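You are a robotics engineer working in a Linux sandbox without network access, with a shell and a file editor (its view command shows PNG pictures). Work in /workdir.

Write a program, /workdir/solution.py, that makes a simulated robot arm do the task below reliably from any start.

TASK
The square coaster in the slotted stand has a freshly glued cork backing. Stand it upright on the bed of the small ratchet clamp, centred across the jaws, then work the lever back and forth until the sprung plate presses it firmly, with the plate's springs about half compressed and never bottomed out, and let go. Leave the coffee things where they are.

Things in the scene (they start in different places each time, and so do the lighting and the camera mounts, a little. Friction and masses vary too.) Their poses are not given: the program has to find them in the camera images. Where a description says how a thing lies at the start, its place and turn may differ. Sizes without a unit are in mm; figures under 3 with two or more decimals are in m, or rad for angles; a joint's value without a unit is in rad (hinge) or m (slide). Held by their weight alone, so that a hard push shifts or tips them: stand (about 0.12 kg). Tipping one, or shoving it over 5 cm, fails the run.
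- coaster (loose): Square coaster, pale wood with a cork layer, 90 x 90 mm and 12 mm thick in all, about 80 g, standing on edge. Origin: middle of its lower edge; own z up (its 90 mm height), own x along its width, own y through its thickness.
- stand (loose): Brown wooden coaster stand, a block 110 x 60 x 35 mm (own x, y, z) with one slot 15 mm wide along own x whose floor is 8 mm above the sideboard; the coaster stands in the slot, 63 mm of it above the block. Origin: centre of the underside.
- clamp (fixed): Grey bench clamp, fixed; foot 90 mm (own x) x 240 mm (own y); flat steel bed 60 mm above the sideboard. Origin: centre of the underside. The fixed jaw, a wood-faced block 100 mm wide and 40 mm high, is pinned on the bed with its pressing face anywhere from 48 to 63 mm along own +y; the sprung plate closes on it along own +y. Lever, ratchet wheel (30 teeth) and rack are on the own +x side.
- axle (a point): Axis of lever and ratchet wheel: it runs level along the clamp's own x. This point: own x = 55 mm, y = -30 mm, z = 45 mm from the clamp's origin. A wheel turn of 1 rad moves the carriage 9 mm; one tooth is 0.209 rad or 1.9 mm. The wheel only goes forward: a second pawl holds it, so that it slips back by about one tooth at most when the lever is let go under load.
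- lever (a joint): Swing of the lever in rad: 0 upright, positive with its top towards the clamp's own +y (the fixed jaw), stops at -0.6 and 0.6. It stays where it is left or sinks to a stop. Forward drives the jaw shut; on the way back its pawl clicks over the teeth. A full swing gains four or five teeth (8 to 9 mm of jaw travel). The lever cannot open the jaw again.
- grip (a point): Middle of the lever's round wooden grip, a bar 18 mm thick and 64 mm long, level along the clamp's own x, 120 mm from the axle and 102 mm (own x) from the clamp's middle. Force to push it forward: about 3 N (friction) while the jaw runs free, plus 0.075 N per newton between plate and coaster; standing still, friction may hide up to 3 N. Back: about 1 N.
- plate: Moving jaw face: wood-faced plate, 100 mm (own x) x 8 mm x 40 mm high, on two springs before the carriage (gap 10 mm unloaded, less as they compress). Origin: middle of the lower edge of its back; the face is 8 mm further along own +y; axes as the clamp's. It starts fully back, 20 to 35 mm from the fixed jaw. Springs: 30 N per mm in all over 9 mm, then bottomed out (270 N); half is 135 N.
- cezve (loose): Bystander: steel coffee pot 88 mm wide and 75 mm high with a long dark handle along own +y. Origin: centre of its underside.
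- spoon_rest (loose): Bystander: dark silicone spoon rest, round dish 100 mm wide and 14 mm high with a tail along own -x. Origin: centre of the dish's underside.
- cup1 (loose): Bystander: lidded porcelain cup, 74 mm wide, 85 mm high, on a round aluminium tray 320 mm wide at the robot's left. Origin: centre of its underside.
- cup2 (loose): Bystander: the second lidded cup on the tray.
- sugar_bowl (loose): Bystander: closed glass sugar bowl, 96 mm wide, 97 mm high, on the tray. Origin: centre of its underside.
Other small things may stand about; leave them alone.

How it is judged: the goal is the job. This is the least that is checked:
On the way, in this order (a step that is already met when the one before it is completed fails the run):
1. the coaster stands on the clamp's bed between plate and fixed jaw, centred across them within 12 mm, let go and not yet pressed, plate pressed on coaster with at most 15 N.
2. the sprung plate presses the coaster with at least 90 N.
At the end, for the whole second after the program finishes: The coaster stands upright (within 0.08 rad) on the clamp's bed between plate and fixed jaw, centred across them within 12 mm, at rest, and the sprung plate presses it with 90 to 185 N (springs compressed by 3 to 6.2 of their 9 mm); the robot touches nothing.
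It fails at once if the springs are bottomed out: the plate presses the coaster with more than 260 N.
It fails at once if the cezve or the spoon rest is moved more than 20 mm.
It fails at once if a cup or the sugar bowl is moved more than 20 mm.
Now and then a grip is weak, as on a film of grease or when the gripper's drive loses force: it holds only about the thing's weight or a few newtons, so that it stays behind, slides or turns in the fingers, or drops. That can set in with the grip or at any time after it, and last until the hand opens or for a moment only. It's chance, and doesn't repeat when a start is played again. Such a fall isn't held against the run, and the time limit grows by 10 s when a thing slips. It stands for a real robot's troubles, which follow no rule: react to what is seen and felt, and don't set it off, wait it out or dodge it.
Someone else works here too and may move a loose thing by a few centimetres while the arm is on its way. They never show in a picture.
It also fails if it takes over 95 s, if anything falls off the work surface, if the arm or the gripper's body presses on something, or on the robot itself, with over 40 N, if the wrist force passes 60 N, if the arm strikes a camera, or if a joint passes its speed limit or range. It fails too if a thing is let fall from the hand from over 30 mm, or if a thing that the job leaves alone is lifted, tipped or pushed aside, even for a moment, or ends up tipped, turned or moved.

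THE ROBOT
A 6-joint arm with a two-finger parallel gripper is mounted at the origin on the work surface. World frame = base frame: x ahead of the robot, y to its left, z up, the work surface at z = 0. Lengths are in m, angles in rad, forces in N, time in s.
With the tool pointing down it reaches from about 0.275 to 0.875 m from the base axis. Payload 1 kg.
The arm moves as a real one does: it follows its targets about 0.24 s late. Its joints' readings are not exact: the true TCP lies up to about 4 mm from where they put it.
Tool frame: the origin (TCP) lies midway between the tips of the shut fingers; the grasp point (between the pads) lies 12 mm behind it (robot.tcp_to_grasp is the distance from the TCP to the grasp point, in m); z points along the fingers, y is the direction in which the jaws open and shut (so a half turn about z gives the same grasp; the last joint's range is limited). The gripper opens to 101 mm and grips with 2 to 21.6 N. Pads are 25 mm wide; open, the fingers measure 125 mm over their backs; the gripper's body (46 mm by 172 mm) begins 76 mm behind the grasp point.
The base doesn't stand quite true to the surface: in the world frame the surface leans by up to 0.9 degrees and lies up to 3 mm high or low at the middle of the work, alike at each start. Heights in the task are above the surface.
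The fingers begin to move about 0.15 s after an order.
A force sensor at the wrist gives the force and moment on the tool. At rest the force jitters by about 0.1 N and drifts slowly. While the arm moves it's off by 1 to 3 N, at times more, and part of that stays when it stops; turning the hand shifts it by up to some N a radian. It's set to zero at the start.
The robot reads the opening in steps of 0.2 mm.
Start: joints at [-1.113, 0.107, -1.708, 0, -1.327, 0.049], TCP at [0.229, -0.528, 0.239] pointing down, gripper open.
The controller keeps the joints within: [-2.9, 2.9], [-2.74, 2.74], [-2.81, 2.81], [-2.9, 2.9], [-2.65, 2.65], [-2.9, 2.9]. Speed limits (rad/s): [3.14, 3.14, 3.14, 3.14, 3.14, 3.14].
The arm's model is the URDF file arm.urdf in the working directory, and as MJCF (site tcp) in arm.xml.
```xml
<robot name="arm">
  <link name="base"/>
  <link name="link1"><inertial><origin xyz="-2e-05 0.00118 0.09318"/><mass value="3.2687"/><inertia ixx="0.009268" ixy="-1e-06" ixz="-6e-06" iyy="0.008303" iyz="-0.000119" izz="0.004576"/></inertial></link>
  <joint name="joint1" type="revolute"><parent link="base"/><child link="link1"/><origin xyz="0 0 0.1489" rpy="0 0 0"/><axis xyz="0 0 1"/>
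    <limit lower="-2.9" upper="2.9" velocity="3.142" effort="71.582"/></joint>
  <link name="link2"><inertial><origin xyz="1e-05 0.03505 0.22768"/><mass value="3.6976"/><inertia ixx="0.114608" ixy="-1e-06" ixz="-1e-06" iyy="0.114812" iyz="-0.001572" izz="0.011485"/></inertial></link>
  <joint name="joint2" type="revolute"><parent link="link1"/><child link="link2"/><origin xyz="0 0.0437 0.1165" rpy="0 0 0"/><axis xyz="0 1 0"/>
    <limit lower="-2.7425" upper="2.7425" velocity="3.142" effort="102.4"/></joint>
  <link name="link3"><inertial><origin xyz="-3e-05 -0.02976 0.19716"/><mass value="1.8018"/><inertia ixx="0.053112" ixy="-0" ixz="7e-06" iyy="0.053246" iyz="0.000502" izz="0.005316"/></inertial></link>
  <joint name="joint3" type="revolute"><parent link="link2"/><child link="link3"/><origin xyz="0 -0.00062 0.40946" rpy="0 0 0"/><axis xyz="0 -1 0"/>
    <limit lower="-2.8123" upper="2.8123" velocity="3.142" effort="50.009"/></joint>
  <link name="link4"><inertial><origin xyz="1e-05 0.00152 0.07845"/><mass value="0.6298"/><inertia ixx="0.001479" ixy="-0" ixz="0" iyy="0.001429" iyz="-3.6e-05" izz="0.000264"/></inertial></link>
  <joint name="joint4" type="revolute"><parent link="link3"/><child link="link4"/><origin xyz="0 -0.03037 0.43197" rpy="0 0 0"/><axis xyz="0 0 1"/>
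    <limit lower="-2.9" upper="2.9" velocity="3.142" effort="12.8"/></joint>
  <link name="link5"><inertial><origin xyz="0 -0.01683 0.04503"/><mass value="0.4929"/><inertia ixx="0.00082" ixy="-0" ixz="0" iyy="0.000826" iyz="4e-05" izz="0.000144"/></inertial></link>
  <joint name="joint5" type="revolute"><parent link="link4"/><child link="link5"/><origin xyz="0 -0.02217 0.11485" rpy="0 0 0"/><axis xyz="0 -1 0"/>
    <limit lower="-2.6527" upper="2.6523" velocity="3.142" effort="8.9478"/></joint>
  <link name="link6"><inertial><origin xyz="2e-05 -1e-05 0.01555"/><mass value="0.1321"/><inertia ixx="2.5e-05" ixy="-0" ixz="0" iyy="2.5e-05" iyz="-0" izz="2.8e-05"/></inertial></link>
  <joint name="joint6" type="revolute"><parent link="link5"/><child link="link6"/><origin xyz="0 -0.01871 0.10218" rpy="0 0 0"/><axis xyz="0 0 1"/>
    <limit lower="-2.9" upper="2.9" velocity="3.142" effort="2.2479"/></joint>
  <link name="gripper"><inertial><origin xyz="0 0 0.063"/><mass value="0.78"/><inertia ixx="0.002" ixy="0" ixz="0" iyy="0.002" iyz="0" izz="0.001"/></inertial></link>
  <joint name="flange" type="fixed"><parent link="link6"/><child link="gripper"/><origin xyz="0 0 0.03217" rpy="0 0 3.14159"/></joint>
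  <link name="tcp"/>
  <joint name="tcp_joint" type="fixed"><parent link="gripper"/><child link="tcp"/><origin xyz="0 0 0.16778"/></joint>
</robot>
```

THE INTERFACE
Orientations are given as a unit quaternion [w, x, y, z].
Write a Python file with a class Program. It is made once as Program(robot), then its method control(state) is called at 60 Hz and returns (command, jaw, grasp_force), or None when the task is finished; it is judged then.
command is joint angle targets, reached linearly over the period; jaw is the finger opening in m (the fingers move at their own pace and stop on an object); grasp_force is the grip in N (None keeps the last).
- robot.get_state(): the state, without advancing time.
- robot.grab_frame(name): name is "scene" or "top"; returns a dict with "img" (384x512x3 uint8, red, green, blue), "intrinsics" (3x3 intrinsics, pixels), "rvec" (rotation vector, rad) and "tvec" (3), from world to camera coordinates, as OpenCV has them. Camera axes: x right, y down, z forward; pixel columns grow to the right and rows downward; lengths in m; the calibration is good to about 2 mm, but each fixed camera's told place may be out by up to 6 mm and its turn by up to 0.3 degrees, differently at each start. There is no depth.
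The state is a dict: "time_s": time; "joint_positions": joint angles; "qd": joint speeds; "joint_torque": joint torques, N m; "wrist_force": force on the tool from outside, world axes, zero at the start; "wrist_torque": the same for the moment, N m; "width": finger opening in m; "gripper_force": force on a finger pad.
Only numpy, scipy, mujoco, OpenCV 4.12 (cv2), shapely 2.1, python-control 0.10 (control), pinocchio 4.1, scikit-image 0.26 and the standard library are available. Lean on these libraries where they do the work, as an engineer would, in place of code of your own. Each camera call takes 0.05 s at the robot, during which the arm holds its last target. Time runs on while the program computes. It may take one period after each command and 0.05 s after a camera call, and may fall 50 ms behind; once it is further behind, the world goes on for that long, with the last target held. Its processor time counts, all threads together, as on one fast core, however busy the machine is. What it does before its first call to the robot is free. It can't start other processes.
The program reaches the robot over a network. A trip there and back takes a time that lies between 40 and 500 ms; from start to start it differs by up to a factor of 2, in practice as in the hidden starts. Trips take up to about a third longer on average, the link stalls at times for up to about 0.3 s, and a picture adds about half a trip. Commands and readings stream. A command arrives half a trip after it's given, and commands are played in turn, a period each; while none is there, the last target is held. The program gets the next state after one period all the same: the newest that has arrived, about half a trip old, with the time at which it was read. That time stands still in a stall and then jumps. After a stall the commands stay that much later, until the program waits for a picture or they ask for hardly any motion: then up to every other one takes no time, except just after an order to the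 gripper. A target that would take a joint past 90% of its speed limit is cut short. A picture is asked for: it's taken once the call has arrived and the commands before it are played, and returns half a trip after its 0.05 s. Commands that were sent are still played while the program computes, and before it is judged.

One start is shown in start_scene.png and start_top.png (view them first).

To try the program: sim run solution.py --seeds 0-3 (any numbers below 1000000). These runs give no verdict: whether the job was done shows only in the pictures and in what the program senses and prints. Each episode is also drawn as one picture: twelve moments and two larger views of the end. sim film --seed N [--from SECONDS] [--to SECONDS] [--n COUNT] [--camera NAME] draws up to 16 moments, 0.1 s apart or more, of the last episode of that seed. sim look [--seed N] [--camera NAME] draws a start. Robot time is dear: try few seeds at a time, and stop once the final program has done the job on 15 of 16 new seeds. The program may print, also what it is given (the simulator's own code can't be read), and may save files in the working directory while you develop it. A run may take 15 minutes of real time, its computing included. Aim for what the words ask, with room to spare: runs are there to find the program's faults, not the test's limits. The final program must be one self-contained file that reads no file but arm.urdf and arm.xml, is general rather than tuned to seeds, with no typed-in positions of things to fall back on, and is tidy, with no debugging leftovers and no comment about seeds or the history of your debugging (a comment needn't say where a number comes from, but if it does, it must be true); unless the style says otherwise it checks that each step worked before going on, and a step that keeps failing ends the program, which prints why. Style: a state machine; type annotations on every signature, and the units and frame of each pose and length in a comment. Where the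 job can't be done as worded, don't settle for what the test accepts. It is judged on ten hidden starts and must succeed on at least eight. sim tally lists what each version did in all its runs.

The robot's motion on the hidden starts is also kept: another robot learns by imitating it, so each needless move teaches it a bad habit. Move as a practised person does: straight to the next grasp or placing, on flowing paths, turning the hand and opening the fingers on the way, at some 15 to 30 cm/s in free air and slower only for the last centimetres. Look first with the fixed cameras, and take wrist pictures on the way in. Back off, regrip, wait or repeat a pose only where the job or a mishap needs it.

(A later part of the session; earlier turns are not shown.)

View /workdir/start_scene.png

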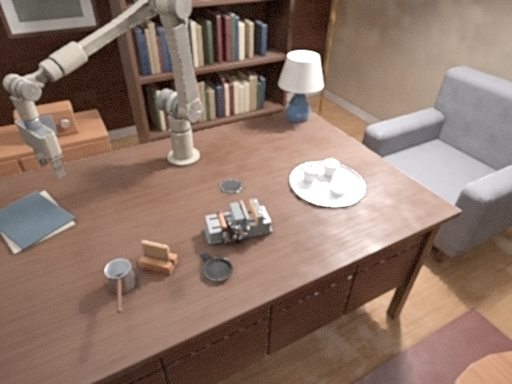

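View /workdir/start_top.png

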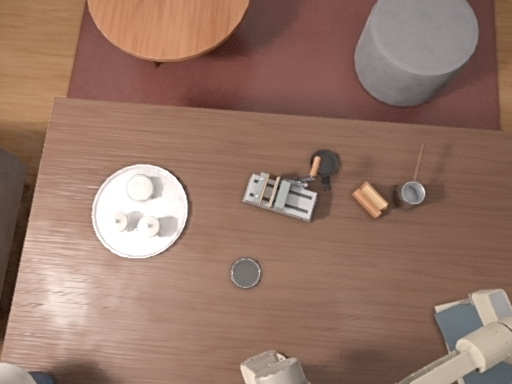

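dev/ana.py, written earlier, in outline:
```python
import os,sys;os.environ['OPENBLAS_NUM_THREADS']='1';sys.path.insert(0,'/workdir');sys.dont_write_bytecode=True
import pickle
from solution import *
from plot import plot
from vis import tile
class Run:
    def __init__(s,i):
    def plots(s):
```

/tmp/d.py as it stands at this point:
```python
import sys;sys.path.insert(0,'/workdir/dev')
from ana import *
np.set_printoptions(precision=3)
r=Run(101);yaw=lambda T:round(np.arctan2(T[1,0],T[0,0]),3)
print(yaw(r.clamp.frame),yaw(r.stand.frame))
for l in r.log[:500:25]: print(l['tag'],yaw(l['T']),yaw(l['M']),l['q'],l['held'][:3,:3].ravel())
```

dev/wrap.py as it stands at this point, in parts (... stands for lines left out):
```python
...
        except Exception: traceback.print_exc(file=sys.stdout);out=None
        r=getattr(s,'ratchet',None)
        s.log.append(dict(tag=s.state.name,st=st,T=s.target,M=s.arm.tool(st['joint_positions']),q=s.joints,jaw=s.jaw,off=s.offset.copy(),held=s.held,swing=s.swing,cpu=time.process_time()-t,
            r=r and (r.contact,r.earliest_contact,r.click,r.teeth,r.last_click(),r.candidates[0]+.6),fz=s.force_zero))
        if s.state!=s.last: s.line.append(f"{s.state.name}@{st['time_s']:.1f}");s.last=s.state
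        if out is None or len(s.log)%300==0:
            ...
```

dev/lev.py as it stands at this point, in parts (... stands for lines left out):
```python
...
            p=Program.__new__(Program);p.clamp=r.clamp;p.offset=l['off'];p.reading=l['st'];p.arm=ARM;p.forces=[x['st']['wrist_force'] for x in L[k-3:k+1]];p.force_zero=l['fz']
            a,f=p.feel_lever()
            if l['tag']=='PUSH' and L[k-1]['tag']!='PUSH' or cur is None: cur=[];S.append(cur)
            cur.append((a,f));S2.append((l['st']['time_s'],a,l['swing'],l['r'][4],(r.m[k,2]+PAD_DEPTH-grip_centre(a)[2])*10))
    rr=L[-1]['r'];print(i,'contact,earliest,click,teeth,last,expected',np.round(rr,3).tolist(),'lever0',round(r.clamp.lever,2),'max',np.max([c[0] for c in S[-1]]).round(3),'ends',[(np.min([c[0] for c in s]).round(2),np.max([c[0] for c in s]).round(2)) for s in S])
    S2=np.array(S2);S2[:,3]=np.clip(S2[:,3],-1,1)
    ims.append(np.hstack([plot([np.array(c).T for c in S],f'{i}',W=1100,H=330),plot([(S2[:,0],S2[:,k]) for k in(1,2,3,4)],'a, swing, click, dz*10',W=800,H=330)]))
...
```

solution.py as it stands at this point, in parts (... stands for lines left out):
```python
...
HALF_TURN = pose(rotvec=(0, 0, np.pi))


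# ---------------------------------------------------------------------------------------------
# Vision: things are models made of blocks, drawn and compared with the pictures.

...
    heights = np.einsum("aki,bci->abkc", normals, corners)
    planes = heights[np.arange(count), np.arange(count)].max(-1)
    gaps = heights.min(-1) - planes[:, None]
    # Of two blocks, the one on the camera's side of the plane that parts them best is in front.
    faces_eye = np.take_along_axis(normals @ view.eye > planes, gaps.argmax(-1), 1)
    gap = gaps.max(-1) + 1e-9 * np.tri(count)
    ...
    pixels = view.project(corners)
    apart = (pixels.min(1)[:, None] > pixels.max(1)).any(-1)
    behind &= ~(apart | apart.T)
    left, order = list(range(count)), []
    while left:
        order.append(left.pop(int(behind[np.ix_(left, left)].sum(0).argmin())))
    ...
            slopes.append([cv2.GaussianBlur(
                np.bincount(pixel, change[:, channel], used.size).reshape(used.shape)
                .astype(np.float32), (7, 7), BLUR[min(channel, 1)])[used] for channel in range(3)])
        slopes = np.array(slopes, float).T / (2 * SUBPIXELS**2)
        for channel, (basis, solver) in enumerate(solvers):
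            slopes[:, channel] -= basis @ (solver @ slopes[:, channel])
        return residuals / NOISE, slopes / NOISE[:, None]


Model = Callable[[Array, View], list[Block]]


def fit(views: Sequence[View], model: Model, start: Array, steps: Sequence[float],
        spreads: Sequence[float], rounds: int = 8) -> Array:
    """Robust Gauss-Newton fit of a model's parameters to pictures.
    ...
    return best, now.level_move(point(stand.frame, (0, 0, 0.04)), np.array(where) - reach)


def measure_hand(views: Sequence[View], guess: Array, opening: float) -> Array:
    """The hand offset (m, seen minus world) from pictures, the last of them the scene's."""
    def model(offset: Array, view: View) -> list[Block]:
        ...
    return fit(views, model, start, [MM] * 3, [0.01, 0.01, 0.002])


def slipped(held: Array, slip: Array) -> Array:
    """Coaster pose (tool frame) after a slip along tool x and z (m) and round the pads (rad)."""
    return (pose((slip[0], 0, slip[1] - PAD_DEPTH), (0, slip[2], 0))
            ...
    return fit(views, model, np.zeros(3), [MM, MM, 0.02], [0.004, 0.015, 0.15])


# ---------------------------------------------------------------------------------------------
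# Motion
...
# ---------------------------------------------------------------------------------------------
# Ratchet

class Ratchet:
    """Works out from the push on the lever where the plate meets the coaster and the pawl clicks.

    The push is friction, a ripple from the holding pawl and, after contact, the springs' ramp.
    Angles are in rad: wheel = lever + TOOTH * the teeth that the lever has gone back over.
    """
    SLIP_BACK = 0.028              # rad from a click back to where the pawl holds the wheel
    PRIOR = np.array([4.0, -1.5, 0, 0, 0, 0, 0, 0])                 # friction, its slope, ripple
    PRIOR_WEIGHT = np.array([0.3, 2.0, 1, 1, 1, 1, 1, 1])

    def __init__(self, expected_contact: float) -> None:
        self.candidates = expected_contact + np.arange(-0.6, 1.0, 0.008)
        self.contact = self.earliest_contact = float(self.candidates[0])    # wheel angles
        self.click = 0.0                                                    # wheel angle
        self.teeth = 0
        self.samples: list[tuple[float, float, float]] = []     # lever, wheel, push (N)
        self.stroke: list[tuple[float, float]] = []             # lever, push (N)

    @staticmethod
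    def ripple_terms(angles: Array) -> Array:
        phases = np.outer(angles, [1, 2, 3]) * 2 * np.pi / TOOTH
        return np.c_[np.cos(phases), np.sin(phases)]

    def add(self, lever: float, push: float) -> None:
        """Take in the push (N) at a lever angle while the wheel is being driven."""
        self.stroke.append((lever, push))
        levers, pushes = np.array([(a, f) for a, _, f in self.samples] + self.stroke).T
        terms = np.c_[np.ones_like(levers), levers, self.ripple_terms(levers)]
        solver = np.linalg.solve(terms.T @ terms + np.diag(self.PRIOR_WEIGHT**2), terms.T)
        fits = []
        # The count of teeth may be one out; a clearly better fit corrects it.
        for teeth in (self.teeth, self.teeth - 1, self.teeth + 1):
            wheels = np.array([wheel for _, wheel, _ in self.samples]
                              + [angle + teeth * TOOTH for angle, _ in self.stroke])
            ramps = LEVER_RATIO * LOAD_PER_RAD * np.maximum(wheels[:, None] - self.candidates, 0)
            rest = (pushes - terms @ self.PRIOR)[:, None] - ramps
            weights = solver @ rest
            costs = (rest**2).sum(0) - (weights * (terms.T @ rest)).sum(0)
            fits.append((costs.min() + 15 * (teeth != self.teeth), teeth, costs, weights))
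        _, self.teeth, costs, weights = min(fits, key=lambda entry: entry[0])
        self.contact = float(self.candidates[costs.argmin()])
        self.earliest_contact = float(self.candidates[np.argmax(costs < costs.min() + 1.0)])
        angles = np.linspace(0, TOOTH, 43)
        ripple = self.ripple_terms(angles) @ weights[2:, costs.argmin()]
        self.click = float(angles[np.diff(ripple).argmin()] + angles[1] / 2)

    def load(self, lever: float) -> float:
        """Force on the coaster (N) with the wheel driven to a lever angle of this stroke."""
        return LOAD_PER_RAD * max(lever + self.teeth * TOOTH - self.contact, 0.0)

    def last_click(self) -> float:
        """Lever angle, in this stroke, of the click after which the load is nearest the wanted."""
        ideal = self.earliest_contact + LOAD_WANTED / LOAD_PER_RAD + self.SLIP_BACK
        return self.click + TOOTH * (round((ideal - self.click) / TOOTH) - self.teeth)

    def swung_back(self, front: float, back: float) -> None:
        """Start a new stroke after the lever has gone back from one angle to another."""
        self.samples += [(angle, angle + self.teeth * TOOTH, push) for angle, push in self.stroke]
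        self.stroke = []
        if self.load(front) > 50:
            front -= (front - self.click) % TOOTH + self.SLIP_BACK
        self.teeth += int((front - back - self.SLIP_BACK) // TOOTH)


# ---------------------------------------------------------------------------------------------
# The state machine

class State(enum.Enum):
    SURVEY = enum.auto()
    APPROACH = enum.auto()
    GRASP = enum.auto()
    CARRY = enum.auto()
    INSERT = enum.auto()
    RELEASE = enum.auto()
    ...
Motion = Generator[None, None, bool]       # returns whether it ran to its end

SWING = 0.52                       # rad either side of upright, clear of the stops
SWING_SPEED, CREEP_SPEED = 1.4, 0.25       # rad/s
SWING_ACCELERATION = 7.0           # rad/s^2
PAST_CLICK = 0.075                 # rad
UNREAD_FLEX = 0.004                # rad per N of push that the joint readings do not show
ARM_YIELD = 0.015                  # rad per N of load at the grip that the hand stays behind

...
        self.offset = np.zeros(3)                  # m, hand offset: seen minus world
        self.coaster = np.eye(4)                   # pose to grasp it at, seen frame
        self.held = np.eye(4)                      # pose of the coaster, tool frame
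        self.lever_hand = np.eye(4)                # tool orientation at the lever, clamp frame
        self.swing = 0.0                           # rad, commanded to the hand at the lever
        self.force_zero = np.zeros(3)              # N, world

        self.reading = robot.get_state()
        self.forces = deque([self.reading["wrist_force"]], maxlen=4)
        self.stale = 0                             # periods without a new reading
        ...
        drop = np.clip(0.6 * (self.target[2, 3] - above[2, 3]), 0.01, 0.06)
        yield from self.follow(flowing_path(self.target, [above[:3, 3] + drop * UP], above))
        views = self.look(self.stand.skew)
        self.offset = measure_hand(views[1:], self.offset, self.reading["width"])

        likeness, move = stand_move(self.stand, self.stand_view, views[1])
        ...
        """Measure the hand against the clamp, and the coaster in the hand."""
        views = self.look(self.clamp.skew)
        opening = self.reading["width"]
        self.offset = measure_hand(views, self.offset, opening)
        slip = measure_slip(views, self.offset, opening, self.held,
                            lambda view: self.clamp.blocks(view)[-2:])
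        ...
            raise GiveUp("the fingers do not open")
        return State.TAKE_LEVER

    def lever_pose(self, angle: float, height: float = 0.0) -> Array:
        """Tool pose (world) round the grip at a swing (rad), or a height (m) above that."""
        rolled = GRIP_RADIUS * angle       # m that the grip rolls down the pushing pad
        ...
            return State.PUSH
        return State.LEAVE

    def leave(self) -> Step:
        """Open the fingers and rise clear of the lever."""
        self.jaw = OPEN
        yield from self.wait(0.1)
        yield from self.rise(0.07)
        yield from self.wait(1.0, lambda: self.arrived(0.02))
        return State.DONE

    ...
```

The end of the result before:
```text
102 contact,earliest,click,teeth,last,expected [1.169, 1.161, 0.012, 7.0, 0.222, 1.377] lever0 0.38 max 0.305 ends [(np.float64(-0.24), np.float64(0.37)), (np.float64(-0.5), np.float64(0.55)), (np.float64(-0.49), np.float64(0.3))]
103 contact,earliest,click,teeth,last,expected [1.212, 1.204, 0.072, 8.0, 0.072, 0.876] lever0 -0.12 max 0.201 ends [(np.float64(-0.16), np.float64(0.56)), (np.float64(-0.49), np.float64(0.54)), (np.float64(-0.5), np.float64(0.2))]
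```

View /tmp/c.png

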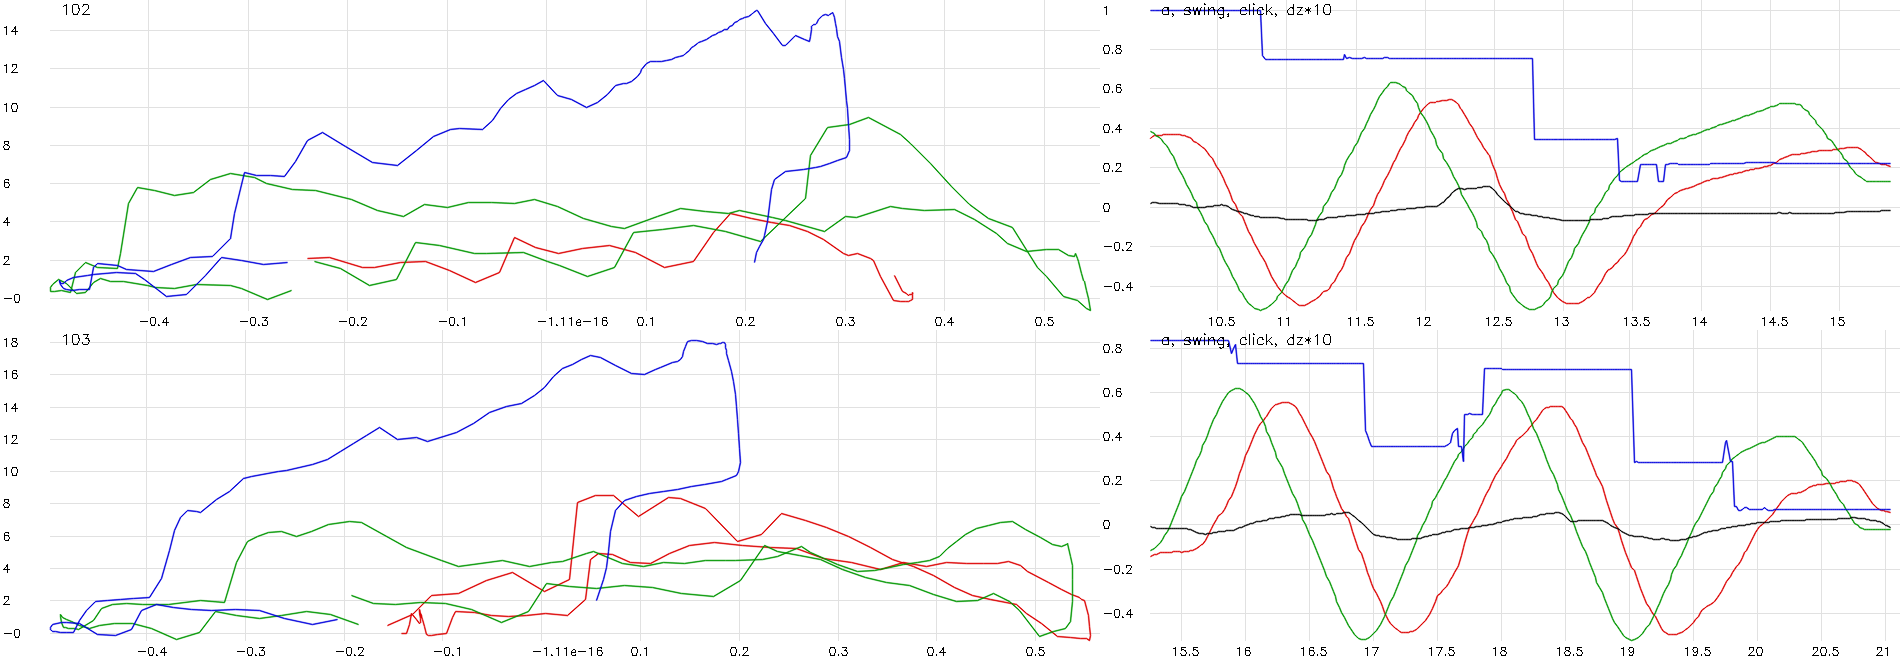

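```bash
cd /workdir; cat > /tmp/d.py <<'E'
import sys;sys.path.insert(0,'/workdir/dev')
from ana import *
def cost(p,b):
    r,_=p.compare(b,[(b,b)]);return np.log1p((r**2).sum(1)/4).sum(),len(r)
ims=[];ov=[]
for i,k in((103,2),(103,3),(102,2),(101,2),(100,2),(102,1),(103,1)):
    r=Run(i);tag,vs,l=r.looks[k];w=vs[0].st['width']
    e=measure_hand(vs[1:],np.zeros(3),w);ray=vs[1].eye-vs[1].links[-1][:3,3]-.13*UP;ray/=ray[2]
    zs=np.arange(-12,12.1,1);S=[]
    for v in vs:
        p=Patch(v,arm_blocks(v,e,w));c=np.array([cost(p,arm_blocks(v,e+ray*(z*MM-e[2]),w)) for z in zs]);S+=[(zs,c[:,0]/c[:,1]*100)]
    print(i,k,e*1e3,measure_hand(vs,np.zeros(3),w)*1e3,measure_hand(vs,r.looks[1][2]['off'],w)*1e3,vs[0].st['qd'])
    ims.append(plot(S,f'{i} {k}',W=450,H=250));ov.append(overlay(vs[0],arm_blocks(vs[0],e,w),6))
cv2.imwrite('/tmp/a.png',tile([tile(ims,4),tile(ov,4)],1))
E
python /tmp/d.py
```

View /tmp/a.png

```text
103 2 [-4.2  0.4 -0. ] [-0.2 -2.4  2.6] [-19.7  11.8  -8.9] [ 0.  0.  0. -0. -0.  0.]
103 3 [-3.6  0.4  0.7] [-0.6 -0.8  2.4] [-0.6 -0.6  2.4] [ 0. -0.  0.  0. -0. -0.]
102 2 [-4.2 -7.5 -0.7] [-3.7 -8.3 -0.1] [-3.8 -8.4 -0.2] [ 0.   0.   0.  -0.   0.   0.1]
101 2 [-3.2 -2.1 -0.2] [-2.  -1.3  1.5] [-1.9 -1.5  1.7] [ 0.  0.  0. -0. -0.  0.]
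100 2 [-4.8 -8.7 -0.8] [-5.1 -8.5 -0.7] [-4.7 -8.6 -0.8] [ 0.  0.  0. -0.  0.  0.]
102 1 [-10.1  -6.1   0. ] [-5.7 -7.2  2.3] [-4.3 -7.5  3.3] [ 0.1  0.1 -0.  -0.   0.1  0.1]
103 1 [-2.   3.8  1.8] [-2.4  3.6  1.3] [-1.9  3.7  1.9] [ 0.1  0.1  0.  -0.   0.1  0. ]
```

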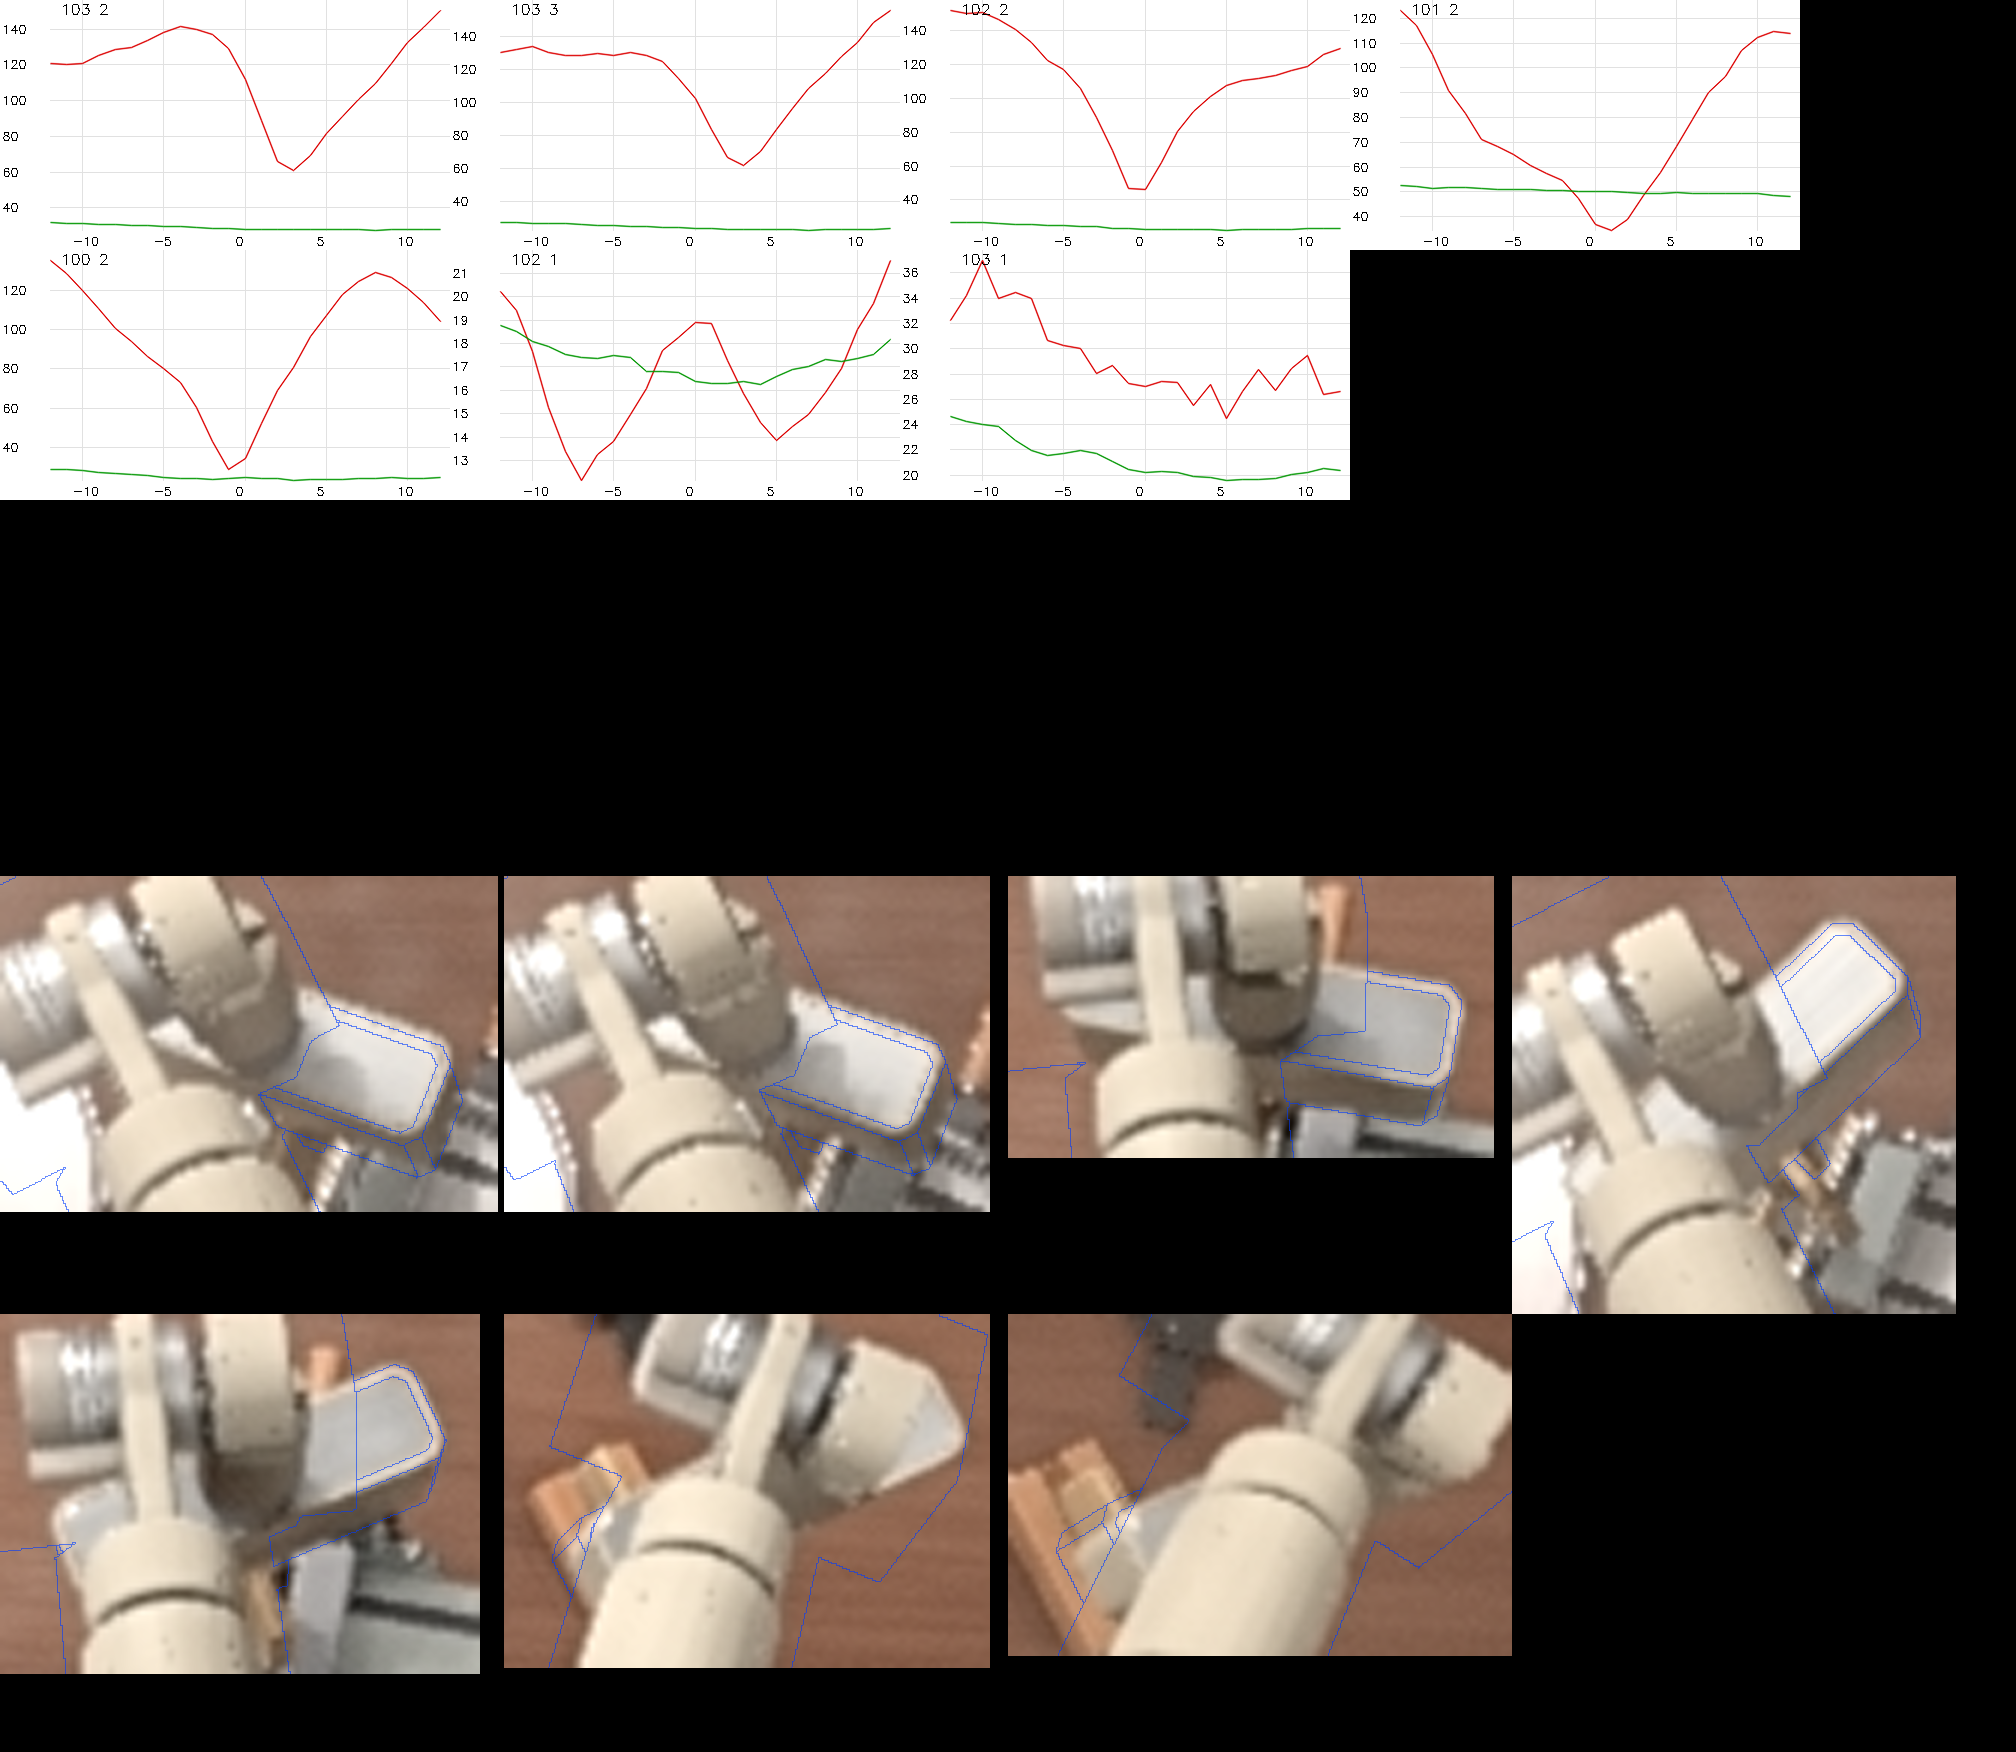

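```bash
cd /workdir; cat > dev/ed.py <<'E'
s=open('/workdir/solution.py').read()
def rep(a,b):
    global s
    assert s.count(a)==1,(s.count(a),a);s=s.replace(a,b)
def between(a,b,new):
    global s
    assert s.count(a)==1,(s.count(a),a);i=s.index(a);j=s.index(b,i) if b else len(s);s=s[:i]+new+s[j:]
def save(): open('/workdir/solution.py','w').write(s)
E
python - <<'E'
exec(open('/workdir/dev/ed.py').read())
between("    # Of two blocks, the one on","    left, order =",'''    # Of two blocks, the one on the camera's side of a plane that parts them is in front.
    # Where such planes disagree, neither hides the other.
    widest = np.maximum(gaps.max(-1), gaps.max(-1).T)
    parting = gaps > np.minimum(widest, 0)[..., None] - 1e-6
    faces_eye = (normals @ view.eye > planes)[:, None]
    behind = (parting & faces_eye).any(-1) | (parting & ~faces_eye).any(-1).T
    ignored = np.array([block.ignored for block in blocks])
    behind &= ~behind.T & ~np.outer(ignored, ignored)
    pixels = view.project(corners)
''')
rep('''        slopes = np.array(slopes, float).T / (2 * SUBPIXELS**2)
''','''        slopes = np.reshape(slopes, (len(slopes), 3, len(colours))).T.astype(float) / (2 * SUBPIXELS**2)
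''')
rep('''        return residuals / NOISE, slopes / NOISE[:, None]
''','''        return residuals / NOISE, slopes / NOISE[:, None]

    def misfit(self, blocks: Sequence[Block]) -> float:
        """Mean robust cost of the model's pixels."""
        residuals, _ = self.compare(blocks, [])
        return float(np.log1p((residuals**2).sum(1) / 4).sum() / (len(residuals) + 1))
''')
between("def measure_hand(","def slipped(",'''def measure_hand(scene: View, top: View | None, opening: float) -> Array:
    """The hand offset (m, seen minus world). Without the top picture its z is taken as about 0."""
    def model(offset: Array, view: View) -> list[Block]:
        return arm_blocks(view, offset, opening)

    housing = point(scene.links[-1], (0, 0, -0.13))
    blocks = model(np.zeros(3), scene)
    start = scene.level_move(housing, Patch(scene, blocks).best_shift(blocks, 5))
    offset = fit([scene], model, start, [MM] * 3, [0.01, 0.01, 0.001], 5)
    if top is None:
        return offset
    # The top picture says where on the scene camera's ray the housing is.
    ray = (scene.eye - housing) / (scene.eye[2] - housing[2])
    patch = Patch(top, model(offset, top))
    offset = min((offset + height * ray for height in np.arange(-6, 9, 2) * MM),
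                 key=lambda candidate: patch.misfit(model(candidate, top)))
    return fit([top, scene], model, offset, [MM] * 3, [0.003] * 3, 3)


''')
rep('measure_hand(views[1:], self.offset, self.reading["width"])','measure_hand(views[1], None, self.reading["width"])')
rep('measure_hand(views, self.offset, opening)','measure_hand(views[1], views[0], opening)')

between("class Ratchet:","# ----------",'''class Ratchet:
    """Works out from the push on the lever where the plate meets the coaster and the pawl clicks.

    The push is friction, a ripple from the holding pawl and, after contact, the springs' ramp.
    Angles are in rad: wheel = lever + TOOTH * the teeth that the lever has gone back over.
    """
    SLIP_BACK = 0.028              # rad from a click back to where the pawl holds the wheel
    # The pawl's ripple (N) against the angle since its click, as the mechanism has it.
    RIPPLE = ((0.0, 0.018, 0.07, 0.10, 0.15, 0.191, TOOTH), (0.0, -0.8, -0.5, 0.15, 0.3, 0.7, 0.0))
    CLICKS = 0.03 + np.linspace(-0.06, 0.06, 13)       # lever angles at which a click may lie
    FRICTION = np.array([4.5, -1.5])                   # N and N/rad, before anything is felt
    FRICTION_WEIGHT = np.array([0.3, 2.0])

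    def __init__(self, expected_contact: float) -> None:
        self.contacts = expected_contact + np.arange(-0.6, 1.0, 0.008)      # wheel angles
        self.contact = self.earliest_contact = float(self.contacts[0])
        self.click = float(self.CLICKS.mean())
        self.teeth = 0
        self.samples: list[tuple[float, float, float]] = []     # lever, wheel, push (N)
        self.stroke: list[tuple[float, float]] = []             # lever, push (N)

    def add(self, lever: float, push: float) -> None:
        """Take in the push (N) at a lever angle while the wheel is being driven forward."""
        if self.stroke and lever < self.stroke[-1][0] + 0.006:
            return
        self.stroke.append((lever, push))
        levers, pushes = np.array([(angle, force) for angle, _, force in self.samples]
                                  + self.stroke).T
        terms = np.c_[np.ones_like(levers), levers]
        gram = terms.T @ terms + np.diag(self.FRICTION_WEIGHT**2)
        solver = np.linalg.solve(gram, terms.T)
        ripples = np.interp((levers[:, None] - self.CLICKS) % TOOTH, *self.RIPPLE)
        rest = (pushes - terms @ self.FRICTION)[:, None] - ripples
        rest_left = rest - terms @ (solver @ rest)
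        click_costs = (rest * rest_left).sum(0) + ((self.CLICKS - self.CLICKS.mean()) / 0.025) ** 2
        fits = []
        # The count of teeth may be one out; a clearly better fit corrects it.
        for teeth in (self.teeth, self.teeth - 1, self.teeth + 1):
            wheels = np.array([wheel for _, wheel, _ in self.samples]
                              + [angle + teeth * TOOTH for angle, _ in self.stroke])
            ramps = LEVER_RATIO * LOAD_PER_RAD * np.maximum(wheels[:, None] - self.contacts, 0)
            ramp_costs = (ramps * (ramps - terms @ (solver @ ramps))).sum(0)
            costs = ramp_costs[:, None] - 2 * ramps.T @ rest_left + click_costs
            fits.append((costs.min() + 12 * (teeth != self.teeth), teeth, costs))
        _, self.teeth, costs = min(fits, key=lambda entry: entry[0])
        self.click = float(self.CLICKS[costs.min(0).argmin()])
        self.contact = float(self.contacts[costs.min(1).argmin()])
        self.earliest_contact = float(self.contacts[np.argmax(costs.min(1) < costs.min() + 0.5)])

    def load(self, lever: float) -> float:
        """Force on the coaster (N) with the wheel driven to a lever angle of this stroke."""
        felt_to = max([wheel for _, wheel, _ in self.samples[-1:]]
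                      + [angle + self.teeth * TOOTH for angle, _ in self.stroke[-1:]], default=-1.0)
        if self.contact > felt_to - 0.03:
            return 0.0
        return LOAD_PER_RAD * max(lever + self.teeth * TOOTH - self.contact, 0.0)

    def last_click(self) -> float:
        """Lever angle, in this stroke, of the click after which the load is nearest the wanted."""
        ideal = self.earliest_contact + LOAD_WANTED / LOAD_PER_RAD + self.SLIP_BACK
        return self.click + TOOTH * (round((ideal - self.click) / TOOTH) - self.teeth)

    def swung_back(self, front: float, back: float) -> None:
        """Start a new stroke after the lever has gone back from one angle to another."""
        if self.load(front) > 50:
            front -= (front - self.click) % TOOTH + self.SLIP_BACK
        self.samples += [(angle, angle + self.teeth * TOOTH, push) for angle, push in self.stroke]
        self.stroke = []
        self.teeth += int((front - back - self.SLIP_BACK) // TOOTH)


''')
rep("SWING_SPEED, CREEP_SPEED = 1.4, 0.25 ","SWING_SPEED, CREEP_SPEED = 1.25, 0.25")
rep("SWING_ACCELERATION = 7.0 ","SWING_ACCELERATION = 5.0 ")
rep("UNREAD_FLEX = 0.004 ","UNREAD_FLEX = 0.0023")
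rep("        self.swing = 0.0                           # rad, commanded to the hand at the lever\n","        self.swing = 0.0                           # rad, commanded to the hand at the lever\n        self.reached = 0.0                         # rad, furthest the lever got in this stroke\n        self.stroke_start = 0.0                    # rad, where the lever began this stroke\n")
rep("# tool orientation at the lever, clamp frame","# tool orientation at the upright lever")
between("    def lever_pose(","    def leave(",'''    def lever_pose(self, swing: float, clear: float = 0.0) -> Array:
        """Tool pose (world) in line with the lever at a swing (rad), `clear` (m) off its grip."""
        lever = pose((GRIP_X, AXLE_Y, AXLE_Z), (-swing, 0, 0))
        tcp = pose((0, 0, LEVER_LENGTH - PAD_DEPTH - 0.002 + clear))
        return self.in_world(self.clamp.frame) @ lever @ tcp @ self.lever_hand

    def take_lever(self) -> Step:
        """Rise clear of the coaster, come down over the grip and close the fingers round it."""
        clamp = self.in_world(self.clamp.frame)
        upright = self.nearer(*(clamp @ pose(grip_centre(0.0)) @ POINT_DOWN @ turn
                                for turn in (np.eye(4), HALF_TURN)))
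        self.lever_hand[:3, :3] = clamp[:3, :3].T @ upright[:3, :3]
        self.swing = self.clamp.lever
        start = self.target[:3, 3]
        level = clamp[2, 3] + AXLE_Z + LEVER_LENGTH + GRIP_RADIUS + 0.02
        via = [np.r_[start[:2], level - 0.03], np.r_[start[:2], level],
               *(self.lever_pose(self.swing, clear)[:3, 3] for clear in (0.06, 0.02))]
        self.jaw = OPEN
        yield from self.follow(flowing_path(self.target, via, self.lever_pose(self.swing), 0.25,
                                            (0.3, 0.85)))
        self.jaw = CAGE
        yield from self.wait(1.0, lambda: self.reading["width"] < CAGE + 0.012)
        self.zero_force()
        travel = self.clamp.jaw - PLATE_FACE - THICKNESS
        self.ratchet = Ratchet(self.swing + TOOTH / 2 + travel / FEED)
        self.stroke_start = self.reached = self.swing
        return State.PUSH if self.swing < 0.2 else State.PULL

    def feel_lever(self) -> tuple[float, float]:
        """The lever's swing (rad) and the push on it (N) while the rear pad drives it forward."""
        if np.linalg.norm(self.force) > 35:
            raise GiveUp("the lever is jammed")
        rear_pad = self.lever_hand[1, 1] * (GRIP_RADIUS - self.reading["width"] / 2)
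        grip = point(np.linalg.inv(self.in_world(self.clamp.frame)) @ self.tool,
                     (0, rear_pad, -PAD_DEPTH))
        # The reading is the mean of both pads, and the other one is clear of the grip.
        push = 2 * self.reading["gripper_force"]
        return float(np.arctan2(grip[1] - AXLE_Y, grip[2] - AXLE_Z)) - UNREAD_FLEX * push, push

    def feel_stroke(self) -> float:
        """Tell the ratchet what is felt as the lever drives the wheel; returns its swing (rad)."""
        angle, push = self.feel_lever()
        if self.reached == -np.inf and angle > self.stroke_start + 0.15:
            return angle           # the arm is still on its way back
        self.reached = max(self.reached, angle)
        if self.stroke_start + TOOTH + 0.04 < angle < SWING and angle == self.reached:
            self.ratchet.add(angle, push)
        return angle

    def swing_to(self, swing: float) -> None:
        """Command a swing (rad). Under load the arm yields, so a part of it goes straight ahead."""
        lead = 0.0                 # rad
        for _ in range(5):
            lead = ARM_YIELD * LEVER_RATIO * self.ratchet.load(swing - lead)
        ahead = pose((0, self.lever_hand[1, 1] * lead * LEVER_LENGTH, 0))
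        self.swing = swing
        self.command(self.lever_pose(swing - lead) @ ahead)

    def push(self) -> Step:
        """One forward stroke: to the end of the swing, or just past the tooth that is wanted."""
        ratchet, rate = self.ratchet, 0.0
        sent = deque([self.swing], maxlen=round(LAG / PERIOD))
        while True:
            if self.stale > 2:
                yield
                continue
            angle, click = self.feel_stroke(), ratchet.last_click()
            if self.reached == -np.inf:
                angle = self.stroke_start
            # Where the lever will stop if the command stops now.
            heading = angle + (self.swing - sent[0]) * (0.75 if ratchet.load(angle) else 1.0)
            goal = min(click + PAST_CLICK, LEVER_STOP - 0.04)
            wanted = max((click + PAST_CLICK - heading) / 0.25, CREEP_SPEED)
            if click < SWING and ratchet.load(click):
                if heading > goal and angle > click:
                    return State.EASE_OFF
                wanted *= heading < goal
            else:
                end = SWING + 0.025 + ARM_YIELD * LEVER_RATIO * ratchet.load(SWING)
                if self.swing >= end:
                    return State.PULL
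                wanted = min(wanted, np.sqrt(2 * SWING_ACCELERATION * (end - self.swing)))
            rate = min(wanted, SWING_SPEED, rate + SWING_ACCELERATION * PERIOD)
            self.swing_to(self.swing + rate * PERIOD)
            sent.append(self.swing)
            yield

    def swing_back(self, end: float, speed: float,
                   watch: Callable[[], object]) -> Generator[None, None, None]:
        """Move the hand back along the lever's arc to a swing (rad) at a speed (rad/s)."""
        rate = 0.0
        while self.swing > end:
            watch()
            rate = min(speed, rate + SWING_ACCELERATION * PERIOD,
                       np.sqrt(2 * SWING_ACCELERATION * (self.swing - end)))
            self.swing_to(self.swing - rate * PERIOD)
            yield

    def pull(self) -> Step:
        """Swing the lever back over the teeth."""
        yield from self.swing_back(-SWING + 0.02, SWING_SPEED, self.feel_stroke)
        self.stroke_start = -SWING + 0.04
        self.ratchet.swung_back(self.reached, self.stroke_start)
        self.reached = -np.inf
        return State.PUSH

    def ease_off(self) -> Step:
        """Let the holding pawl take the load, and check from where it does how large that is."""
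        felt = []
        click = self.ratchet.last_click()

        def note() -> bool:
            felt.append(self.feel_lever())
            return felt[-1][1] < 1.5

        yield from self.swing_back(click - 0.09, 0.9, note)
        yield from self.wait(LAG + 0.1, note)
        while felt[-1][1] >= 1.5 and self.swing > -SWING:
            yield from self.swing_back(self.swing - 0.1, 0.9, note)
            yield from self.wait(LAG, note)
        rest = next((angle for angle, push in felt if push < 1.5), felt[-1][0])
        load = self.ratchet.load(rest)
        print(f"The plate presses with about {load:.0f} N.")
        if load < LOAD_RANGE[0]:
            self.setback("the pawl did not catch the tooth")
            return State.PUSH
        return State.LEAVE

''')
rep('''        yield from self.rise(0.07)
''','''        yield from self.follow(flowing_path(self.target, [], self.lever_pose(self.swing, 0.07)))
''')
save()
E
cat > /tmp/d.py <<'E'
import sys,time;sys.path.insert(0,'/workdir/dev')
from ana import *
ov=[]
for i,k in((103,2),(103,3),(102,2),(101,2),(100,2),(102,1),(103,1)):
    r=Run(i);tag,vs,l=r.looks[k];w=vs[0].st['width'];t=time.time()
    e=measure_hand(vs[1],vs[0] if k>1 else None,w);print(i,k,e*1e3,time.time()-t)
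    ov+=[overlay(v,arm_blocks(v,e,w)+[coaster_block(pose(e)@v.links[-1]@l['held'])]*(k>1),4) for v in vs]
cv2.imwrite('/tmp/a.png',tile(ov,6))
E
python /tmp/d.py; sed -i 's/r.candidates\[0\]/r.contacts[0]/' dev/wrap.py; sed -i 's/p.force_zero=l\[.fz.\]/&;p.lever_hand=np.diag([1,np.sign((r.clamp.frame[:3,1]@l["T"][:3,1])),1,1])/; s/(r.m\[k,2\]+PAD_DEPTH-grip_centre(a)\[2\])\*10/(np.hypot(r.m[k,1]-AXLE_Y,r.m[k,2]-AXLE_Z)+PAD_DEPTH-.12)*10/; s/np.min(\[c\[0\] for c in s\]).round(2),np.max(\[c\[0\] for c in s\]).round(2)/round(min(c[0] for c in s),2),round(max(c[0] for c in s),2)/' dev/lev.py
```

View /tmp/a.png

```text
103 2 [-28.   17.6 -13.6] 0.09408783912658691
103 3 [-0.4 -1.4  2.7] 0.08549165725708008
102 2 [-3.7 -8.2 -0.2] 0.07869482040405273
101 2 [-1.9 -1.4  1.2] 0.07682514190673828
100 2 [-5.1 -8.4 -0.8] 0.08386659622192383
102 1 [-9.3 -6.1 -0.1] 0.03359389305114746
103 1 [-2.8  4.1  0.9] 0.042352914810180664
```

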